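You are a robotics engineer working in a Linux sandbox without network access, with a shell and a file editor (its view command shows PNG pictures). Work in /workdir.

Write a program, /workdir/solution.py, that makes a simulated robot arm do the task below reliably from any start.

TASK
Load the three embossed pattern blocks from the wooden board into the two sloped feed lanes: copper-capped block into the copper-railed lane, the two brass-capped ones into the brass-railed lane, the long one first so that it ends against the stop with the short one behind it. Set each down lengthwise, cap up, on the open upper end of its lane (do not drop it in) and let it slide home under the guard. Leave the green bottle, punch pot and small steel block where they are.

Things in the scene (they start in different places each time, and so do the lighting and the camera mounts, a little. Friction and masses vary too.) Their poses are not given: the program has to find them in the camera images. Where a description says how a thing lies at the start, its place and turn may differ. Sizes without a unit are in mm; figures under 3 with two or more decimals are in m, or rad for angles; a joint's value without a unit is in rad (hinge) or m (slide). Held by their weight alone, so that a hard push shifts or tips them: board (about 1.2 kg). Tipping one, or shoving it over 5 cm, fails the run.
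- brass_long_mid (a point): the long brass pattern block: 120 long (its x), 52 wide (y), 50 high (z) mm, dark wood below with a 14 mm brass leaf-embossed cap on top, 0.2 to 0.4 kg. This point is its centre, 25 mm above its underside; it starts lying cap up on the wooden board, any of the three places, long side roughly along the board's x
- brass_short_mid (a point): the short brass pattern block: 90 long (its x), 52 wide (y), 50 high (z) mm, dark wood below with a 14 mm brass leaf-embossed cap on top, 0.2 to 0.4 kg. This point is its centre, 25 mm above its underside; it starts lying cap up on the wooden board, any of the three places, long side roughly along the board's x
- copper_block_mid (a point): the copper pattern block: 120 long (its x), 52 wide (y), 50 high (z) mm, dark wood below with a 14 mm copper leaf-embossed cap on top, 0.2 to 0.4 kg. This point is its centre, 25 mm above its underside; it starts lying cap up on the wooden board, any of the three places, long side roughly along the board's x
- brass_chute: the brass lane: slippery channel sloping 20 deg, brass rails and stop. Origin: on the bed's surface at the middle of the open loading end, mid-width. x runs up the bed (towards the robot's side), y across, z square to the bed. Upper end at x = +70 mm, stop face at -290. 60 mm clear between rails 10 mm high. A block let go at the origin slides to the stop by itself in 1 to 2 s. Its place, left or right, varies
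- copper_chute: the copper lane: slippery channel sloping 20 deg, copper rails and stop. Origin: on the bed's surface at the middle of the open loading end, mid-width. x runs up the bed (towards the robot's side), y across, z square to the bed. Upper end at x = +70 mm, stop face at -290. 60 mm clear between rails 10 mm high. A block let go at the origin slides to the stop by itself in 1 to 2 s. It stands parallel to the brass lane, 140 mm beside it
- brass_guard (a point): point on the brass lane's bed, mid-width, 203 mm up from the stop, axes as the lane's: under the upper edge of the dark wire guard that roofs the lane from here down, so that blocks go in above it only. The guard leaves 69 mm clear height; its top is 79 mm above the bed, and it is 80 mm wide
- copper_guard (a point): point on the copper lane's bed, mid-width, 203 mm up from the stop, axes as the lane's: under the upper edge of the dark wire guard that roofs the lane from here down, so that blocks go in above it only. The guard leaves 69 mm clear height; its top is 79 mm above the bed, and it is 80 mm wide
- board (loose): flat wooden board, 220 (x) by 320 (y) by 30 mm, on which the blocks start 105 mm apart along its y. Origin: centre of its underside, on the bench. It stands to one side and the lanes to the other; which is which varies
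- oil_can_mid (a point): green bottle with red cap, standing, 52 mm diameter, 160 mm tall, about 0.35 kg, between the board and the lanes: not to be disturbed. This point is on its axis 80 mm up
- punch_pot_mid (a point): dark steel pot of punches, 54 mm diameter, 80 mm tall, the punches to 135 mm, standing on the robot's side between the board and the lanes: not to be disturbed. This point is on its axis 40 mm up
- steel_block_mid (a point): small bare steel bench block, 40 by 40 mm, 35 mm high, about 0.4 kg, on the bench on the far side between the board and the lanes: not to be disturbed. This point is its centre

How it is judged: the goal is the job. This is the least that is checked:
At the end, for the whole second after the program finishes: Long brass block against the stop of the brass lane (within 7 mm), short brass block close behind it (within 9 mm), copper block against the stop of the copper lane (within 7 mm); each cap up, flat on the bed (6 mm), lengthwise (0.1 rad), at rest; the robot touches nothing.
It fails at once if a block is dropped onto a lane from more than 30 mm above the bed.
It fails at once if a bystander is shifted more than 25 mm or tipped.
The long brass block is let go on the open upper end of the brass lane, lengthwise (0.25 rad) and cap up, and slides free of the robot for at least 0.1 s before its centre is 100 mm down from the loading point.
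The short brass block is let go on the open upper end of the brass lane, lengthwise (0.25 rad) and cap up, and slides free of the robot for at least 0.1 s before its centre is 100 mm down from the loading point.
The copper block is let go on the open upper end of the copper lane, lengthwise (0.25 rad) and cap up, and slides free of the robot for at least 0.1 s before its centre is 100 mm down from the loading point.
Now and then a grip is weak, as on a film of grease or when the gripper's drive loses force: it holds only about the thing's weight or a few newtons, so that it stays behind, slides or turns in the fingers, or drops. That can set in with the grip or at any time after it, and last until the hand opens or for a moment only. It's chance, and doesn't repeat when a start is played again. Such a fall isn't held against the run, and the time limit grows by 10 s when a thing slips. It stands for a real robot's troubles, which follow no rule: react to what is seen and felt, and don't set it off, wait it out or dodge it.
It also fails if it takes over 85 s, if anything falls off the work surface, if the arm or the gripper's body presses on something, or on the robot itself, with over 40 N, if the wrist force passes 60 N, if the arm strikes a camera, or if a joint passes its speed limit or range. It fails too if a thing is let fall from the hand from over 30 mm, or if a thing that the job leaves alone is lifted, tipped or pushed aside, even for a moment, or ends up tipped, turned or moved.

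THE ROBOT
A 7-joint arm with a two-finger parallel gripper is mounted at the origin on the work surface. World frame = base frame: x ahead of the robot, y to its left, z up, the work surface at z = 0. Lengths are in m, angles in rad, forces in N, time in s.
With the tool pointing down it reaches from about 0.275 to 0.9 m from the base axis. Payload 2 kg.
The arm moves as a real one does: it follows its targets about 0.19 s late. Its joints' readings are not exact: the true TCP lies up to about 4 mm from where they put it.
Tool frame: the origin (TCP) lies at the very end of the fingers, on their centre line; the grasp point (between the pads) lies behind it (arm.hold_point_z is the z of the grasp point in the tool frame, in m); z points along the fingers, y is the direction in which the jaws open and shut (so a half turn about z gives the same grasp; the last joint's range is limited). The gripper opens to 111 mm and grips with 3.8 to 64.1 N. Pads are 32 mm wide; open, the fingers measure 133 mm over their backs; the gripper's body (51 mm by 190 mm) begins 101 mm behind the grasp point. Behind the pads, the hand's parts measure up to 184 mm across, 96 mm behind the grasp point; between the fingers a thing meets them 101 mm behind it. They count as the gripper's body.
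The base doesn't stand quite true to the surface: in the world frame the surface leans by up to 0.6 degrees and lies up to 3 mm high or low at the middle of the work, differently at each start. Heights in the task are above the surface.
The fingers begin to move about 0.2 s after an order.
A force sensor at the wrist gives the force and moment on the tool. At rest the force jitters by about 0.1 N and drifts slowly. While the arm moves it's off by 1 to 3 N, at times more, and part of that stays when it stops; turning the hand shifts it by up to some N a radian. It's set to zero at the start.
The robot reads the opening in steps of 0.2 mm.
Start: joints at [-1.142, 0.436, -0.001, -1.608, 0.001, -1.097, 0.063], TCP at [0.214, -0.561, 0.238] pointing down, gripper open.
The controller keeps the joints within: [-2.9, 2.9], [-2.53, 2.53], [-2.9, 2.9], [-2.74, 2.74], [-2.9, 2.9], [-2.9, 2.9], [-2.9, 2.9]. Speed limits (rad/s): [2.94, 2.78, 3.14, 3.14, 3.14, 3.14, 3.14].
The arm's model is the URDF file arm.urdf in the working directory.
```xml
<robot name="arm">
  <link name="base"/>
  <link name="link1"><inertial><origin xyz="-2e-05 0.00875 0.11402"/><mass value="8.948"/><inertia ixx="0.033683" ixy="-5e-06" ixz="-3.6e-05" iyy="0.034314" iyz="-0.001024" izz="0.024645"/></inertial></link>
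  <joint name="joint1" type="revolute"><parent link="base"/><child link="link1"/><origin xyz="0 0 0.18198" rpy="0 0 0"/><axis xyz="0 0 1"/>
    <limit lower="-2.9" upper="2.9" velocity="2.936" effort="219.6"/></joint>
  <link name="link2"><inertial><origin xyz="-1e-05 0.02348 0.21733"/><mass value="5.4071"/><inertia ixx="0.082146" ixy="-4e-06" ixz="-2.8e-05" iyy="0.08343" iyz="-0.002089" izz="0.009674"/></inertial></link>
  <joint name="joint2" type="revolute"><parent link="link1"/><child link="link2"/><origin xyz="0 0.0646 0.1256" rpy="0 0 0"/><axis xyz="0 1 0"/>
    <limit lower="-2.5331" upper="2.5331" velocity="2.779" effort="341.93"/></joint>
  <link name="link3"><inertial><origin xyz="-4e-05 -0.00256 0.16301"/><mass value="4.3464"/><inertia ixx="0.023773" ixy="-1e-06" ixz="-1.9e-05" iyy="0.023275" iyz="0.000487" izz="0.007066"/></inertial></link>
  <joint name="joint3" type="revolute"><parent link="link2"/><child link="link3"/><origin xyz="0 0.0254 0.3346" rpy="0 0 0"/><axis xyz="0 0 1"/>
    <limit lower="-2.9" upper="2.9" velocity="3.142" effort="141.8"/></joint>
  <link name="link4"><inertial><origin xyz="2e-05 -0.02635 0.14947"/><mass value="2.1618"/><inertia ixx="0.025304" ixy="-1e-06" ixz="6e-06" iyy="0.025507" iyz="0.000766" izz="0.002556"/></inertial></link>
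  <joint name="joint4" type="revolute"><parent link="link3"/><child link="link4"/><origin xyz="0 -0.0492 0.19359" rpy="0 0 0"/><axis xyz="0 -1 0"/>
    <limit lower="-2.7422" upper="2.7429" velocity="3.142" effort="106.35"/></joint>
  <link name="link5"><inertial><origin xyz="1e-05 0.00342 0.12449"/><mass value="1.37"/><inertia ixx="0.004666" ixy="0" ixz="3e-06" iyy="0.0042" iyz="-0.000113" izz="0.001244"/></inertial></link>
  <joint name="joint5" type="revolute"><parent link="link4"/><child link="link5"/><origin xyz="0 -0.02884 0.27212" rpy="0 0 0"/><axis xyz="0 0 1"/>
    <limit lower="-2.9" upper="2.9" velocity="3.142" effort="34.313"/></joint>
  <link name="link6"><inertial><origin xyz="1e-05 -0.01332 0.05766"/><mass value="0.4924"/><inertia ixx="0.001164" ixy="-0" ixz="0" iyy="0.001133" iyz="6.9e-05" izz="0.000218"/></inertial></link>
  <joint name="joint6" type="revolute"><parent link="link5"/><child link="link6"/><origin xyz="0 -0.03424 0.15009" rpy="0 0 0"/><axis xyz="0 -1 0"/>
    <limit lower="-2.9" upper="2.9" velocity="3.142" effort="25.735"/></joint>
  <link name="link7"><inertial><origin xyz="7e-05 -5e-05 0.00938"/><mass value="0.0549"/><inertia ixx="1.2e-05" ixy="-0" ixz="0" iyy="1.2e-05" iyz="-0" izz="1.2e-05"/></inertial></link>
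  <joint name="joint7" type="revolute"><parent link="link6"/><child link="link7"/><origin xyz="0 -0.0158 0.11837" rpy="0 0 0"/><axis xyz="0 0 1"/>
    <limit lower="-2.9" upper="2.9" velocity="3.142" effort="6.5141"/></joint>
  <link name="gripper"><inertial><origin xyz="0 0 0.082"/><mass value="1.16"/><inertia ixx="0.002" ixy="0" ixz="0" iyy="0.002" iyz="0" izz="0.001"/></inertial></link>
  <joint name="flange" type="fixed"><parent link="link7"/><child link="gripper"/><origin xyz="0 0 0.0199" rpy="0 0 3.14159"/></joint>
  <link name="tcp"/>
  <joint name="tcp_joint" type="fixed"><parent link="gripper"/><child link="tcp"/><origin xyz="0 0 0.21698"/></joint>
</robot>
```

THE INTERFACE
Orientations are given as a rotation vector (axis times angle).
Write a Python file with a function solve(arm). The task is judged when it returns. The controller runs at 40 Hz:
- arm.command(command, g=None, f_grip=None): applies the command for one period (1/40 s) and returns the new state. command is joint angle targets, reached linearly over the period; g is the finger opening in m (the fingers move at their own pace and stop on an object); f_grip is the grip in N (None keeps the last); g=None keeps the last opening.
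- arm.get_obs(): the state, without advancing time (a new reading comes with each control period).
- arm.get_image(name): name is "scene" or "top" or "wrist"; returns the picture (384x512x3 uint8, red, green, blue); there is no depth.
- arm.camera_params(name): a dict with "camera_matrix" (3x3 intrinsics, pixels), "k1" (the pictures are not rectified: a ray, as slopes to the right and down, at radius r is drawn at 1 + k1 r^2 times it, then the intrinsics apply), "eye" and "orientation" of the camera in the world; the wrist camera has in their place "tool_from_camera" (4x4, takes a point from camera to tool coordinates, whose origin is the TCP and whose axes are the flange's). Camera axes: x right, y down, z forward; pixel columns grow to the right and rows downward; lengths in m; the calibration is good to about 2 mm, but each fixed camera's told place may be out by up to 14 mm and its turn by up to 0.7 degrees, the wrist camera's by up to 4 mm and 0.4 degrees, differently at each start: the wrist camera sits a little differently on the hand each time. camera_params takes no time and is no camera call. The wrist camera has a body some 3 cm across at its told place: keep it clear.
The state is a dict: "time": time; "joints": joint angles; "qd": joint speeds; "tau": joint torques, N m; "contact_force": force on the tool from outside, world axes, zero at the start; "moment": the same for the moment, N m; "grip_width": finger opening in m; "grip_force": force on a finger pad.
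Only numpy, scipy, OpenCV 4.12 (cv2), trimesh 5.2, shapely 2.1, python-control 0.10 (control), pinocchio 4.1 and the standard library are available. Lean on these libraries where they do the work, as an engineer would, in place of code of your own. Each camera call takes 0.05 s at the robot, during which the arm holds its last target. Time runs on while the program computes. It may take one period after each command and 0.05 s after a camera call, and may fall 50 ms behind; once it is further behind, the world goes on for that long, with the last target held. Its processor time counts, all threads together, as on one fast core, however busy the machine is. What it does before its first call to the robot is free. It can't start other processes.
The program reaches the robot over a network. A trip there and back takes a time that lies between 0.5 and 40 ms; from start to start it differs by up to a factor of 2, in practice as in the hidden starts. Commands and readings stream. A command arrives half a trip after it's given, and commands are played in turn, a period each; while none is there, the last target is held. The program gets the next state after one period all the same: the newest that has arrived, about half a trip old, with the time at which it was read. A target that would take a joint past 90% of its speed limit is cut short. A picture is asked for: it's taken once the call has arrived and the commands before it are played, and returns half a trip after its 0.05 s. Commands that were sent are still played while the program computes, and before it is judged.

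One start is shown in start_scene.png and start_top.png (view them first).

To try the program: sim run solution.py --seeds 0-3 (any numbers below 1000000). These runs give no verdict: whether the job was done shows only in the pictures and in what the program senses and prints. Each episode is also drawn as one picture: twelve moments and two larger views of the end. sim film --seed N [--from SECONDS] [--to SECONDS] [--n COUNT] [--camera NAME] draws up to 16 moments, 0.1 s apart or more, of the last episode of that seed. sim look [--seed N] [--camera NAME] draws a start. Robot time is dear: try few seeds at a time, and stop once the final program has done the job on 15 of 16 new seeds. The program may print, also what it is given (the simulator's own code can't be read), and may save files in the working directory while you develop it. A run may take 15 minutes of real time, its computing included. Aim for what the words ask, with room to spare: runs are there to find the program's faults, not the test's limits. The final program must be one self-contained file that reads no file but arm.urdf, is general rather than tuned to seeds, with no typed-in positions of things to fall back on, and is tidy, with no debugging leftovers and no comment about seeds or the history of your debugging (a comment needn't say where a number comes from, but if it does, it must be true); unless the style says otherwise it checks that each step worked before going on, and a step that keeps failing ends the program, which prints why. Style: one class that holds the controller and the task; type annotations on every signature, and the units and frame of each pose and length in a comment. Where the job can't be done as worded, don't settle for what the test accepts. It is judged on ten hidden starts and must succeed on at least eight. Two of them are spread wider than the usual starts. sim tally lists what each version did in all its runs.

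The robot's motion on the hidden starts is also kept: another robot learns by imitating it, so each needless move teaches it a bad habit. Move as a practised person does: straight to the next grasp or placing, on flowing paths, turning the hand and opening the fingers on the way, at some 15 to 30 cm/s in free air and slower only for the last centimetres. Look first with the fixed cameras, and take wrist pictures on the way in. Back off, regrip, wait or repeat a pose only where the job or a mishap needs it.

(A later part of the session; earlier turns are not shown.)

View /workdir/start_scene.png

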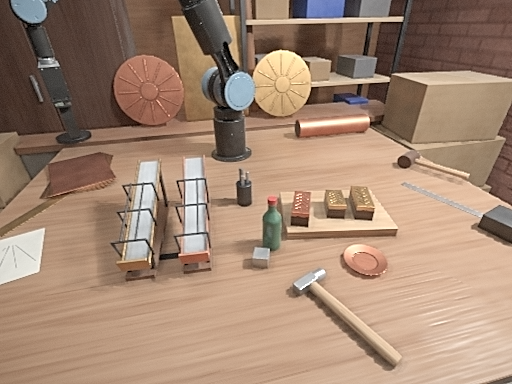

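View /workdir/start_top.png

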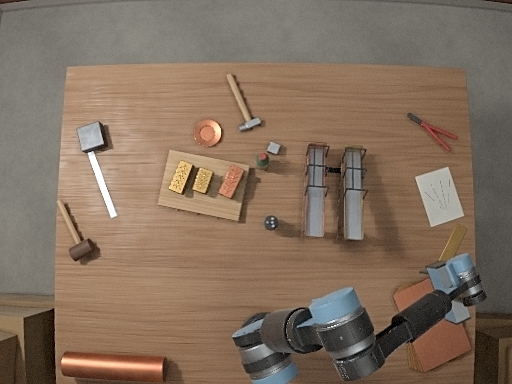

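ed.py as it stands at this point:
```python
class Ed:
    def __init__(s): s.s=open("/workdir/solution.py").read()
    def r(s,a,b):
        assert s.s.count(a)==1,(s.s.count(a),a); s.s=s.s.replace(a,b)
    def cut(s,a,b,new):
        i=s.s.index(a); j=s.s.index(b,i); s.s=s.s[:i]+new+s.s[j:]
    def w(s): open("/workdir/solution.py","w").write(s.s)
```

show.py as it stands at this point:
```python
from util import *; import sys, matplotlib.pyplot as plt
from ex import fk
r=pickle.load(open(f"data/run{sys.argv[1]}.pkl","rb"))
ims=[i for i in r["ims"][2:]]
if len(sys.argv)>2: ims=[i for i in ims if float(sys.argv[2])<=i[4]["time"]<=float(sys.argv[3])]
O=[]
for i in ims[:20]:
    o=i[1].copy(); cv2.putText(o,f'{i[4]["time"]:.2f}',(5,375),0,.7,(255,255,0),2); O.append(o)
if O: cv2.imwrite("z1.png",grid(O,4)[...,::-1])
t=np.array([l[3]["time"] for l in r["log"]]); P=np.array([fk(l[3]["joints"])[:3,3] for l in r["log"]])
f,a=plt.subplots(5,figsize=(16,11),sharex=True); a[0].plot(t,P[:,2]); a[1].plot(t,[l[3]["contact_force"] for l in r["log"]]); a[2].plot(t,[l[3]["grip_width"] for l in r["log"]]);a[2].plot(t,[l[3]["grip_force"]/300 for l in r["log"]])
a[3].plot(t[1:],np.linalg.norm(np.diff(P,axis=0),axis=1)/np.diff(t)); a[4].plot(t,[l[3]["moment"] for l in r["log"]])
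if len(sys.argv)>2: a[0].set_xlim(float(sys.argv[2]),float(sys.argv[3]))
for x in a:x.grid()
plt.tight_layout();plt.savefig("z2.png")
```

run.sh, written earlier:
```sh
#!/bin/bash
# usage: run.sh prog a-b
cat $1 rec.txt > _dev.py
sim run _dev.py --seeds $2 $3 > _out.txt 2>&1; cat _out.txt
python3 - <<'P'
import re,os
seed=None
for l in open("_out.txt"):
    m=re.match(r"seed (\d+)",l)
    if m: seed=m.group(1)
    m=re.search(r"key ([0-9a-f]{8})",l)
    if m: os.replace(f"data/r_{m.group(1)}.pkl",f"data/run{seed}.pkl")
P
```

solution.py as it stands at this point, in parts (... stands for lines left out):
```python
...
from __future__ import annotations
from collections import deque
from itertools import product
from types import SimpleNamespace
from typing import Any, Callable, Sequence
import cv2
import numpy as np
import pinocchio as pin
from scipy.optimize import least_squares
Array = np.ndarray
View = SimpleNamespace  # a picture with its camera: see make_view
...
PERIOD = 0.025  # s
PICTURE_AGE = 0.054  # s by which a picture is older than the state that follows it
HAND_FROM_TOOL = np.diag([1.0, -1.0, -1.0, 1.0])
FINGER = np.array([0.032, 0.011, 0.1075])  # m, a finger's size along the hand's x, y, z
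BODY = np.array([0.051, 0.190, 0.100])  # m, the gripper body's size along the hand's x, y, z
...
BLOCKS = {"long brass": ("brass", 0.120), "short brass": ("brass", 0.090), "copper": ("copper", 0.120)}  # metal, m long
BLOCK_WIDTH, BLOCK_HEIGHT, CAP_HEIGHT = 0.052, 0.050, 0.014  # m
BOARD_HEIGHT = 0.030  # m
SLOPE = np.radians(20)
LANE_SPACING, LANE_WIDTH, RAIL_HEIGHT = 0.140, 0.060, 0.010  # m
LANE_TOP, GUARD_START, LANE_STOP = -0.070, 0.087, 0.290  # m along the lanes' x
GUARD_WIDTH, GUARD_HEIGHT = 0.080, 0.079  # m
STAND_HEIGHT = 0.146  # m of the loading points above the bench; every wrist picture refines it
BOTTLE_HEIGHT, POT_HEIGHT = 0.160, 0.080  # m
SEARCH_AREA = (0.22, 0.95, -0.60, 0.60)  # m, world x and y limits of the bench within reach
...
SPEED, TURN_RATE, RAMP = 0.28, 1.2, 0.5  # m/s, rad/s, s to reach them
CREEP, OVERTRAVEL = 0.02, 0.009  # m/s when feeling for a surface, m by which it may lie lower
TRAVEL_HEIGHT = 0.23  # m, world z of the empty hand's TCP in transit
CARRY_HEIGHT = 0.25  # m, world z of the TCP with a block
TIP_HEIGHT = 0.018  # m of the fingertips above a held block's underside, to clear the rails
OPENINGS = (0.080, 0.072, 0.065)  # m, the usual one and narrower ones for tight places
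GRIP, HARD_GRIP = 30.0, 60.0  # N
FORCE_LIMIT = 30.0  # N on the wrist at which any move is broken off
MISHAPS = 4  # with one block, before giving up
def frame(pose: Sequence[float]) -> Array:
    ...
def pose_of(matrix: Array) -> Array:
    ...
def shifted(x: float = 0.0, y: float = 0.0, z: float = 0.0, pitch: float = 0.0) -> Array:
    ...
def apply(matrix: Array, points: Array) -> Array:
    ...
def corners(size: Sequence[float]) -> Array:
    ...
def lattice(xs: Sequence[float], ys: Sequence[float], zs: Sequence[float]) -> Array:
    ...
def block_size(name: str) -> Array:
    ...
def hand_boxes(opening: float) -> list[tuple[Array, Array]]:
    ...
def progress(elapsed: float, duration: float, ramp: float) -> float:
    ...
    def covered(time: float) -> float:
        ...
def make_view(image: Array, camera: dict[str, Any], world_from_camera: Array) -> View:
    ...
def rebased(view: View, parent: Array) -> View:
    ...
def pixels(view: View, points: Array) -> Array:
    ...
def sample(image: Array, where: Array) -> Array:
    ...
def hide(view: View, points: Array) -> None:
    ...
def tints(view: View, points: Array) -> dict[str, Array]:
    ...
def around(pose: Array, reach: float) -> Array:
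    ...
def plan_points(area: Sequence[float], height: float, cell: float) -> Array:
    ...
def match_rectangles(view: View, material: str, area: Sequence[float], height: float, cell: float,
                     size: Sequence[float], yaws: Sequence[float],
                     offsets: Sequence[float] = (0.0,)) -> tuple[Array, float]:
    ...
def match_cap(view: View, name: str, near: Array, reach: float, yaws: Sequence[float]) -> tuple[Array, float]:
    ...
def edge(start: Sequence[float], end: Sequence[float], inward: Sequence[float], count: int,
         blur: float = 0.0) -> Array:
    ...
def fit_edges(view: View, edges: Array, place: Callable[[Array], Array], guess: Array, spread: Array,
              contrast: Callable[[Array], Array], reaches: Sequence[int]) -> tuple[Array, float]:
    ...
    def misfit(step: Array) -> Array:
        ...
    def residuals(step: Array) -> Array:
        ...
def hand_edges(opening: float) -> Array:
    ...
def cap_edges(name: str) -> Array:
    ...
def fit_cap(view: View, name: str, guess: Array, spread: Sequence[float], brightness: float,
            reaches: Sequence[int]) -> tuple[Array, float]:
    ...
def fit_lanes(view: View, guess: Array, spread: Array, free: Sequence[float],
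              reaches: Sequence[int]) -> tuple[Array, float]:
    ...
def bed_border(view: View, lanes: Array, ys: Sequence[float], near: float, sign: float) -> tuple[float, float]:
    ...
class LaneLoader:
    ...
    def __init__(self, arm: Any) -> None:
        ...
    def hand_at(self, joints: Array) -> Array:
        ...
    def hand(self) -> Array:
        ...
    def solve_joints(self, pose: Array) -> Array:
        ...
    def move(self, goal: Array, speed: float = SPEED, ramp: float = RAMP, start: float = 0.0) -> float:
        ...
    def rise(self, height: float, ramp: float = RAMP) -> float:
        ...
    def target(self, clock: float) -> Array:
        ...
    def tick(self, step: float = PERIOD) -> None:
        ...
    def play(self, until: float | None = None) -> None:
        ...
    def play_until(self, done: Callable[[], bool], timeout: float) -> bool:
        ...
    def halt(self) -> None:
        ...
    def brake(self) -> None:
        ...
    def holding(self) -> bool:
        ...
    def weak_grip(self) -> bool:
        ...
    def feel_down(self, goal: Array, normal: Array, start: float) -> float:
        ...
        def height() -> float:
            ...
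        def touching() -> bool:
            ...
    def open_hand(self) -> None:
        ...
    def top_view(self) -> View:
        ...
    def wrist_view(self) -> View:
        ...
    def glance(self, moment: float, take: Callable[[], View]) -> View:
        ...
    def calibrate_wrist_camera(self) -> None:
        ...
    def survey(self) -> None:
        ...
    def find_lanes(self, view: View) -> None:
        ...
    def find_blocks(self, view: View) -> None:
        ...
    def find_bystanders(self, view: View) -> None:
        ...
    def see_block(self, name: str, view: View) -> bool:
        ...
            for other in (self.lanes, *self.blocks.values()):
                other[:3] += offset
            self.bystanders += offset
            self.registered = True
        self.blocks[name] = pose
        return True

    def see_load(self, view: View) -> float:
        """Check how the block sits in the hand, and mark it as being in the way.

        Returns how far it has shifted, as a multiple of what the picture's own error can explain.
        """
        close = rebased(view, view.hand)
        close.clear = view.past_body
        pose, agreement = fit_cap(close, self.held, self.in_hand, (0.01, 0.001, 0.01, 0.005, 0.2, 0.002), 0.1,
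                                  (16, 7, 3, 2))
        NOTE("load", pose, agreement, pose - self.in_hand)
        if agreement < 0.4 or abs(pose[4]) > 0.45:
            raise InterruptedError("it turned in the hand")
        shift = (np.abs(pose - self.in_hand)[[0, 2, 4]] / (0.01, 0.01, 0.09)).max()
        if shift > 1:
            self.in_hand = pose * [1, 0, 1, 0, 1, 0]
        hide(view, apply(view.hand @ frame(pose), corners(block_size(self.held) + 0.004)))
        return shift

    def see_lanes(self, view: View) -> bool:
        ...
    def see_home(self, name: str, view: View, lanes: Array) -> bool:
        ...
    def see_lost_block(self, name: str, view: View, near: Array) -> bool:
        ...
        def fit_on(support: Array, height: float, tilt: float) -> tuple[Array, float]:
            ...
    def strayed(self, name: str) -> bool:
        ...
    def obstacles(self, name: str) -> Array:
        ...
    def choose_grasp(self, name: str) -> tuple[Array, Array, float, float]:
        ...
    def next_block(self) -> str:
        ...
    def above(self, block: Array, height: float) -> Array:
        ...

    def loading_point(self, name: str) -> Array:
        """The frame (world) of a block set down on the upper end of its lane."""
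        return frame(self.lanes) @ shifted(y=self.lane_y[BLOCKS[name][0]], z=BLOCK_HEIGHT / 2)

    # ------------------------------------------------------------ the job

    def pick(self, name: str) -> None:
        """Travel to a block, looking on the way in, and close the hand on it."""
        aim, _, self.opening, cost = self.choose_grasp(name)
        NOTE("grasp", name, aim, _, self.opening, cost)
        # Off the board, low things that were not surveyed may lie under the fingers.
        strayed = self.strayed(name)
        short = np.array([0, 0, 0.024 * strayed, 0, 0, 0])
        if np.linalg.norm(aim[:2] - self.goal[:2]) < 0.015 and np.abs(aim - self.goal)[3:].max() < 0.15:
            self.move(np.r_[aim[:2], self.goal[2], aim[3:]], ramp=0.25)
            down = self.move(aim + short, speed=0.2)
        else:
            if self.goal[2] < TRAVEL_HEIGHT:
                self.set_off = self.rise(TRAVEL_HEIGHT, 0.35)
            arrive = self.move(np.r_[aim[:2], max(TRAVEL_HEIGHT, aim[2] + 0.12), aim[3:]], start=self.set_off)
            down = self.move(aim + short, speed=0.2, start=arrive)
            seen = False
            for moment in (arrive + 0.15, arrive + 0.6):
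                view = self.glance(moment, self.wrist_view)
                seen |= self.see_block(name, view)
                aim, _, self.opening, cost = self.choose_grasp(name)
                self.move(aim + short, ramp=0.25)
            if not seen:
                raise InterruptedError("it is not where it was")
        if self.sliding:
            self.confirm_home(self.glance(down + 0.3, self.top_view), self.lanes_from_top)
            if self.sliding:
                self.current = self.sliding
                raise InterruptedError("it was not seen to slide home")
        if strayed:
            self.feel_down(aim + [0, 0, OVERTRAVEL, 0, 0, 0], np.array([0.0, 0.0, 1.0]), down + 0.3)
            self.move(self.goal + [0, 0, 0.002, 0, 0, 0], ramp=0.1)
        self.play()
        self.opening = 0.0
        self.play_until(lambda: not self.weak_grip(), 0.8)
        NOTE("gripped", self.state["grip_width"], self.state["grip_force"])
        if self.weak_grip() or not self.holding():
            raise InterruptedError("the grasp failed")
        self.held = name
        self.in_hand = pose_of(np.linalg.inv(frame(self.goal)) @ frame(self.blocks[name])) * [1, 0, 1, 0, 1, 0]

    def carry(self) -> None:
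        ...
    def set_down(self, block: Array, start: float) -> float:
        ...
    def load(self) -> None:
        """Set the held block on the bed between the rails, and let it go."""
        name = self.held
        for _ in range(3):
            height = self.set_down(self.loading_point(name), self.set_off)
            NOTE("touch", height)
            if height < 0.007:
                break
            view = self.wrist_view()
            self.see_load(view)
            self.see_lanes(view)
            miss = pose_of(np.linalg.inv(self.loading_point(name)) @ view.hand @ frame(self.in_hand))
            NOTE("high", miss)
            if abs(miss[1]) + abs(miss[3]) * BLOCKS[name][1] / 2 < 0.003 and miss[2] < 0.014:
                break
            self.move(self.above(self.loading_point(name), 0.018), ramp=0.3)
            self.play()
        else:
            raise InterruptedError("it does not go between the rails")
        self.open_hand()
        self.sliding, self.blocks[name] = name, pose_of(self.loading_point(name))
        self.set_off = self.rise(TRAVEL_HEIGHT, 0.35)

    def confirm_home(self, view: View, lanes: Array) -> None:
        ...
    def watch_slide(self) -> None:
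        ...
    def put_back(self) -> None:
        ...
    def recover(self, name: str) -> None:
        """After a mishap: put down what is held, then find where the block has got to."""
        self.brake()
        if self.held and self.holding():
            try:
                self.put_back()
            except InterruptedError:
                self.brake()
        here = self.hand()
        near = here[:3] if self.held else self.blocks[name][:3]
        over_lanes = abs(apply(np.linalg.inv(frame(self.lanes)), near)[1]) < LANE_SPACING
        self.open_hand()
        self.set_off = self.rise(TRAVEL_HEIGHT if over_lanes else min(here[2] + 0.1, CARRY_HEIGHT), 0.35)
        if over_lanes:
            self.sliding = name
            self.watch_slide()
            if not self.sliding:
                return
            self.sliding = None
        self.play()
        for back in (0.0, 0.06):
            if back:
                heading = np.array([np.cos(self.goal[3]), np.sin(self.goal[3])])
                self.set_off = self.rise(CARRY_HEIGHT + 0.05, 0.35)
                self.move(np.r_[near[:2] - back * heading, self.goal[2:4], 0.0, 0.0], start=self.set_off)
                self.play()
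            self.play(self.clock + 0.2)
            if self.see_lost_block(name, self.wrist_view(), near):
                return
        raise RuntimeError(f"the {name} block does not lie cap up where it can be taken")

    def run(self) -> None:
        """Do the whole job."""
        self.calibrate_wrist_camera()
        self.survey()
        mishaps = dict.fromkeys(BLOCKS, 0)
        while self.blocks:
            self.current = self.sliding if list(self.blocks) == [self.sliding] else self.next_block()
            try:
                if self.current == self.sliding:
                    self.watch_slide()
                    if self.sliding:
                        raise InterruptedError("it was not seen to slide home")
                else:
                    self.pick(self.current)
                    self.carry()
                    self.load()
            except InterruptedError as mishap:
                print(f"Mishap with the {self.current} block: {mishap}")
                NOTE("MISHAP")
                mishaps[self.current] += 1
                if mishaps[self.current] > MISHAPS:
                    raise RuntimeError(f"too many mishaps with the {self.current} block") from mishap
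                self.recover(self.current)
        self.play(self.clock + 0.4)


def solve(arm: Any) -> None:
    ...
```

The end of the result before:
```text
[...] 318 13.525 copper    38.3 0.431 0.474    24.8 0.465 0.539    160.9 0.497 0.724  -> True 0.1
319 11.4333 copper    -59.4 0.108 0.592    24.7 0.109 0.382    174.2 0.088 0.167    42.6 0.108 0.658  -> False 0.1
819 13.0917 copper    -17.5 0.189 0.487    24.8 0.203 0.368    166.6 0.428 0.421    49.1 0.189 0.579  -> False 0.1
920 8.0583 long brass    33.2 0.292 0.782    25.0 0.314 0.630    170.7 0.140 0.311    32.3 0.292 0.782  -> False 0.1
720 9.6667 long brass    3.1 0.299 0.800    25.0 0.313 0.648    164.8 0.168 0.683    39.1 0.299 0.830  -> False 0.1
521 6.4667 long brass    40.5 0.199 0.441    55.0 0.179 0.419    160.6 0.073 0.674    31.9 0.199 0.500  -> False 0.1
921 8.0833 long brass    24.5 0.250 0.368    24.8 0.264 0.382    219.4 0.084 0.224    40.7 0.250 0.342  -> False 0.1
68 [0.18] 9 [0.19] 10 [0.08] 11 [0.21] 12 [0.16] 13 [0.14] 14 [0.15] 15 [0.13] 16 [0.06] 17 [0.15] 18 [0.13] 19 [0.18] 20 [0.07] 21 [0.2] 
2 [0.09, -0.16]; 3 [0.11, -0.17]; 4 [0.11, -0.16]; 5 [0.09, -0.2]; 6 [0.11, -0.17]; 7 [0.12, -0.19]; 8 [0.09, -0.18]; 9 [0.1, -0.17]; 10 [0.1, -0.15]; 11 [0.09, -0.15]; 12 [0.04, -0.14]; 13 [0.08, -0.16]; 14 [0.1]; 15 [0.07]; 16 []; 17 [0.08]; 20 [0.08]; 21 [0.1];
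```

```bash
cd /workdir; python3 - <<'E'
from ed import *; e=Ed()
e.cut('''        self.play()
        for back in''','''    def run(self''','''        self.search(name, near)

    def search(self, name: str, near: Array) -> None:
        """Find a block around a point (m, world), and end above it: only from there does its height show."""
        found = False
        for look in range(3):
            self.play()
            self.play(self.clock + 0.15)
            found = self.see_lost_block(name, self.wrist_view(), near)
            if found:
                aim, near = self.choose_grasp(name)[0], self.blocks[name][:3]
                if look == 2 or self.overhead(aim):
                    return
                self.hover(aim)
            elif look == 0:
                self.hover(np.r_[near[:2], TRAVEL_HEIGHT - 0.05, self.goal[3], 0.0, 0.0])
            else:
                break
        raise RuntimeError(f"the {name} block does not lie cap up where it can be taken")

''')
e.r("        found = False\n        for look","        for look")
e.r('''            found = self.see_lost_block(name, self.wrist_view(), near)
            if found:
''','''            if self.see_lost_block(name, self.wrist_view(), near):
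''')
e.r('''        if np.linalg.norm(aim[:2] - self.goal[:2]) < 0.015 and np.abs(aim - self.goal)[3:].max() < 0.15:
''','''        if self.overhead(aim):
''')
e.cut('''            if self.goal[2] < TRAVEL_HEIGHT:
''','''            down = self.move(aim + short, speed=0.2, start''','''            arrive = self.hover(aim)
''')
e.r('''    def pick(self''','''    def overhead(self, aim: Array) -> bool:
        """Whether the hand can go straight down to a pose (world)."""
        return np.linalg.norm((aim - self.goal)[:2]) < 0.02 and np.abs(aim - self.goal)[3:].max() < 0.2

    def hover(self, aim: Array) -> float:
        """Add the moves that take the empty hand to above a pose (world). Returns when they begin to slow down."""
        if self.goal[2] < TRAVEL_HEIGHT:
            self.set_off = self.rise(TRAVEL_HEIGHT, 0.35)
        return self.move(np.r_[aim[:2], max(TRAVEL_HEIGHT, aim[2] + 0.12), aim[3:]], start=self.set_off)

    def pick(self''')
e.r('''                raise InterruptedError("it is not where it was")
''','''                raise InterruptedError("it is not where it was")
            if name == "long brass":
                self.check_length(view)
''')
e.r('''    def see_load(self''','''    def check_length(self, view: View) -> None:
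        """Swap the two brass blocks if a wrist picture from above shows the one taken for long to be short."""
        names = ("long brass", "short brass")
        plan = rebased(view, frame(self.blocks[names[0]]))
        as_long, as_short = (match_cap(plan, name, np.zeros(6), 0.02, (0.0,))[1] for name in names)
        if as_short > as_long + 0.08:
            self.blocks.update(zip(names, [self.blocks[name] for name in names[::-1]]))
            raise InterruptedError("it was mistaken for the short one")

    def see_load(self''')
e.w()
E
cat > summ.sh <<'E'
grep -E "^seed.*ran|peaks|Mishap|Stopped|All three|touch|high|Error|Traceback|line " _out.txt | sed 's/peaks (.*limit)://' | awk '/^seed/{printf "\n%s",$0;next}{gsub(/^ +/,"");printf " | %s",$0}' | sed 's/[0-9.]* touch//g; s/of it while the program computed//'; echo
E
./run.sh solution.py 100-107 >/dev/null; bash summ.sh
```

```text

seed 100: ran (25.96 s) | {'wrist_N': 13.46, 'joint_speed': 0.26} |  0.0045 |  0.0150 | 14.21 high [-0.7, 1.3, 2.2, -1.4, -48.2, 1.7] |  0.0017 | All three blocks are home.
seed 101: ran (26.91 s, 0.06 s ) | {'wrist_N': 14.01, 'joint_speed': 0.26} |  0.0009 |  0.0013 |  0.0049 | All three blocks are home.
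seed 102: ran (30.6 s) | {'wrist_N': 17.47, 'joint_speed': 0.19} |  0.0027 |  0.0020 |  0.0033 | All three blocks are home.
seed 103: ran (29.7 s) | {'wrist_N': 19.21, 'joint_speed': 0.34} |  0.0027 |  0.0004 |  0.0039 | All three blocks are home.
seed 104: ran (26.1 s) | {'wrist_N': 18.74, 'joint_speed': 0.39} |  0.0041 |  0.0028 |  0.0028 | All three blocks are home.
seed 105: ran (27.9 s) | {'wrist_N': 14.69, 'joint_speed': 0.2} |  0.0009 |  -0.0007 |  -0.0008 | All three blocks are home.
seed 106: ran (29.65 s, 0.05 s ) | {'wrist_N': 13.39, 'joint_speed': 0.31} |  -0.0026 |  -0.0009 |  0.0001 | All three blocks are home.
seed 107: ran (12.06 s) | {'wrist_N': 14.4, 'joint_speed': 0.61} |  -0.0004 | Stopped: the hand cannot reach [ 0.496 -0.018  0.065 -0.045 -0.35  -0.   ]
```

```bash
cd /workdir; awk '/^seed 107: ran/,/key/' _out.txt | cut -c1-150;  awk '/^seed 100: ran/,/key/' _out.txt | grep -E "^ +1[0-5]\."| cut -c1-150; python3 show.py 100 10 15; cp z2.png z4.png; python3 show.py 107; python3 - <<'E'
import pickle,numpy as np
r=pickle.load(open("/workdir/data/run107.pkl","rb"))
for l in r["log"][-60::6]: print(l[0].round(2))
E
```

View /workdir/z1.png

View /workdir/z4.png

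```text
seed 107: ran (12.06 s)
  peaks (forces smoothed over 0.04 s; joint_speed as a share of its limit): {'wrist_N': 14.4, 'joint_speed': 0.61}
  printed:
    0.06 calib [-1.3, 0.6, -0.8, 4.5, 1.5, -2.1] 1.0000
    0.12 lanes [562.5, 176.2, 146.0, 74.5, 349.1, -0.0] 0.7105 0.7875 [109.5, -154.3000030517578]
    0.12 pairings [1158.2, 1397.4]
    0.12 long brass [493.0, -44.0, 55.0, -52.4, 0.0, 0.0] 0.7140
    0.12 short brass [466.0, -150.0, 55.0, -1361.4, 0.0, 0.0] 0.6834
    0.12 copper [441.5, -258.0, 55.0, 0.0, 0.0, 0.0] 0.6230
    0.12 bystanders [700.0, 6.8, 0.0] [392.0, 114.8, 0.0]
    0.12 grasp copper [441.5, -258.0, 48.0, 0.0, -0.0, 0.0] [0.0, 0.0, 7.0, 0.0, -0.0, 0.0] 0.0800 0.0000
    1.70 see copper [447.3, -239.7, 55.1, 40.2, -0.0, 0.0] 0.8841 [5.8, 18.3, 0.1, 40.2, -0.0, 0.0]
    2.14 see copper [445.2, -238.9, 54.8, 60.6, -0.1, -0.1] 0.9342 [-2.1, 0.8, -0.3, 20.4, -0.0, -0.1]
    3.24 gripped 0.0520 32.3033
    4.03 load [-0.1, -0.9, 4.3, -4.2, -16.3, 0.1] 0.8333 [-0.1, -0.9, -2.7, -4.2, -16.3, 0.1]
    6.00 load [0.1, 0.5, 10.5, -4.4, 1.2, -0.1] 0.8542 [0.1, 0.5, 3.5, -4.4, 1.2, -0.1]
    6.00 see lanes [565.7, 201.3, 144.8, 78.9, 349.8, 2.1] 0.8706 [-2.7, 6.8, -1.2, 4.4, 0.7, 2.1]
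    6.51 load [0.8, 0.1, 8.9, -1.3, -27.2, -0.0] 0.8333 [0.8, 0.1, 1.9, -1.3, -27.2, -0.0]
    6.51 see lanes [564.5, 199.7, 144.7, 80.8, 349.9, 1.0] 0.7317 [-1.2, -1.5, -0.1, 1.8, 0.8, 1.0]
    7.96 touch -0.0004
    8.21 grasp long brass [498.8, -25.7, 48.0, -52.4, 0.0, 0.0] [0.0, 0.0, 7.0, 0.0, -0.0, 0.0] 0.0800 0.0000
    9.87 see long brass [492.7, -16.4, 55.3, -65.1, 0.3, -0.1] 0.9841 [-6.2, 9.3, 0.3, -12.7, 0.3, -0.1]
    10.30 see long brass [492.3, -17.9, 55.2, -44.7, 0.3, -0.1] 0.9474 [-0.4, -1.5, -0.1, 20.4, 0.0, -0.0]
    Stopped: the hand cannot reach [ 0.496 -0.018  0.065 -0.045 -0.35  -0.   ]
    key 9450fb02
    10.46 home long brass -0.0050 0.7405 0.9404
    10.96 gripped 0.0520 32.0136
    11.74 load [3.5, -1.2, 3.8, -5.6, -5.3, 0.1] 0.8621 [3.5, -1.2, -3.2, -5.6, -5.3, 0.1]
    12.88 load [9.4, -1.1, 5.1, -0.5, -34.3, 0.1] 0.8000 [9.4, -1.1, -1.9, -0.5, -34.3, 0.1]
    12.88 see lanes [551.3, 255.9, 140.0, -176.7, 352.4, 2.4] 0.6711 [-0.5, 6.9, -2.1, -0.2, 3.4, 2.4]
    13.43 load [2.5, 0.6, 14.7, -4.6, 98.9, -0.1] 0.7593 [2.5, 0.6, 7.7, -4.6, 98.9, -0.1]
    13.43 see lanes [552.1, 249.3, 141.9, -175.9, 347.8, 1.2] 0.6020 [0.8, -6.5, 1.9, 0.7, -1.2, 1.2]
    14.15 touch 0.0150
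    14.21 load [2.3, -1.2, 4.2, -1.9, 47.7, 0.1] 0.7679 [-0.2, -1.2, -10.5, -1.9, -51.2, 0.1]
    14.21 see lanes [554.0, 248.0, 143.5, -175.2, 348.1, -0.2] 0.4074 [1.9, -1.3, 1.6, 0.7, -1.0, -0.2]
    14.21 high [-0.7, 1.3, 2.2, -1.4, -48.2, 1.7]
    14.46 grasp copper [522.4, -227.6, 48.0, 209.4, -0.0, 0.0] [0.0, 0.0, 7.0, 0.0, -0.0, 0.0] 0.0800 0.0000
[ 0.33  0.54  0.   -1.48  0.07 -1.35  0.27]
[ 0.28  0.48  0.   -1.58  0.05 -1.27  0.24]
[ 0.22  0.42  0.   -1.67  0.03 -1.19  0.21]
[ 0.16  0.36  0.   -1.75  0.02 -1.12  0.17]
[ 0.09  0.32  0.   -1.82  0.01 -1.05  0.13]
[ 0.03  0.29 -0.   -1.9  -0.   -0.94  0.09]
[ 0.04  0.25 -0.   -2.06 -0.02 -0.69  0.12]
[ 0.07  0.23 -0.   -2.26 -0.14 -0.34  0.26]
[ 0.07  0.3  -0.   -2.33 -0.26 -0.17  0.38]
[ 0.05  0.35 -0.   -2.38 -0.53 -0.07  0.62]
```

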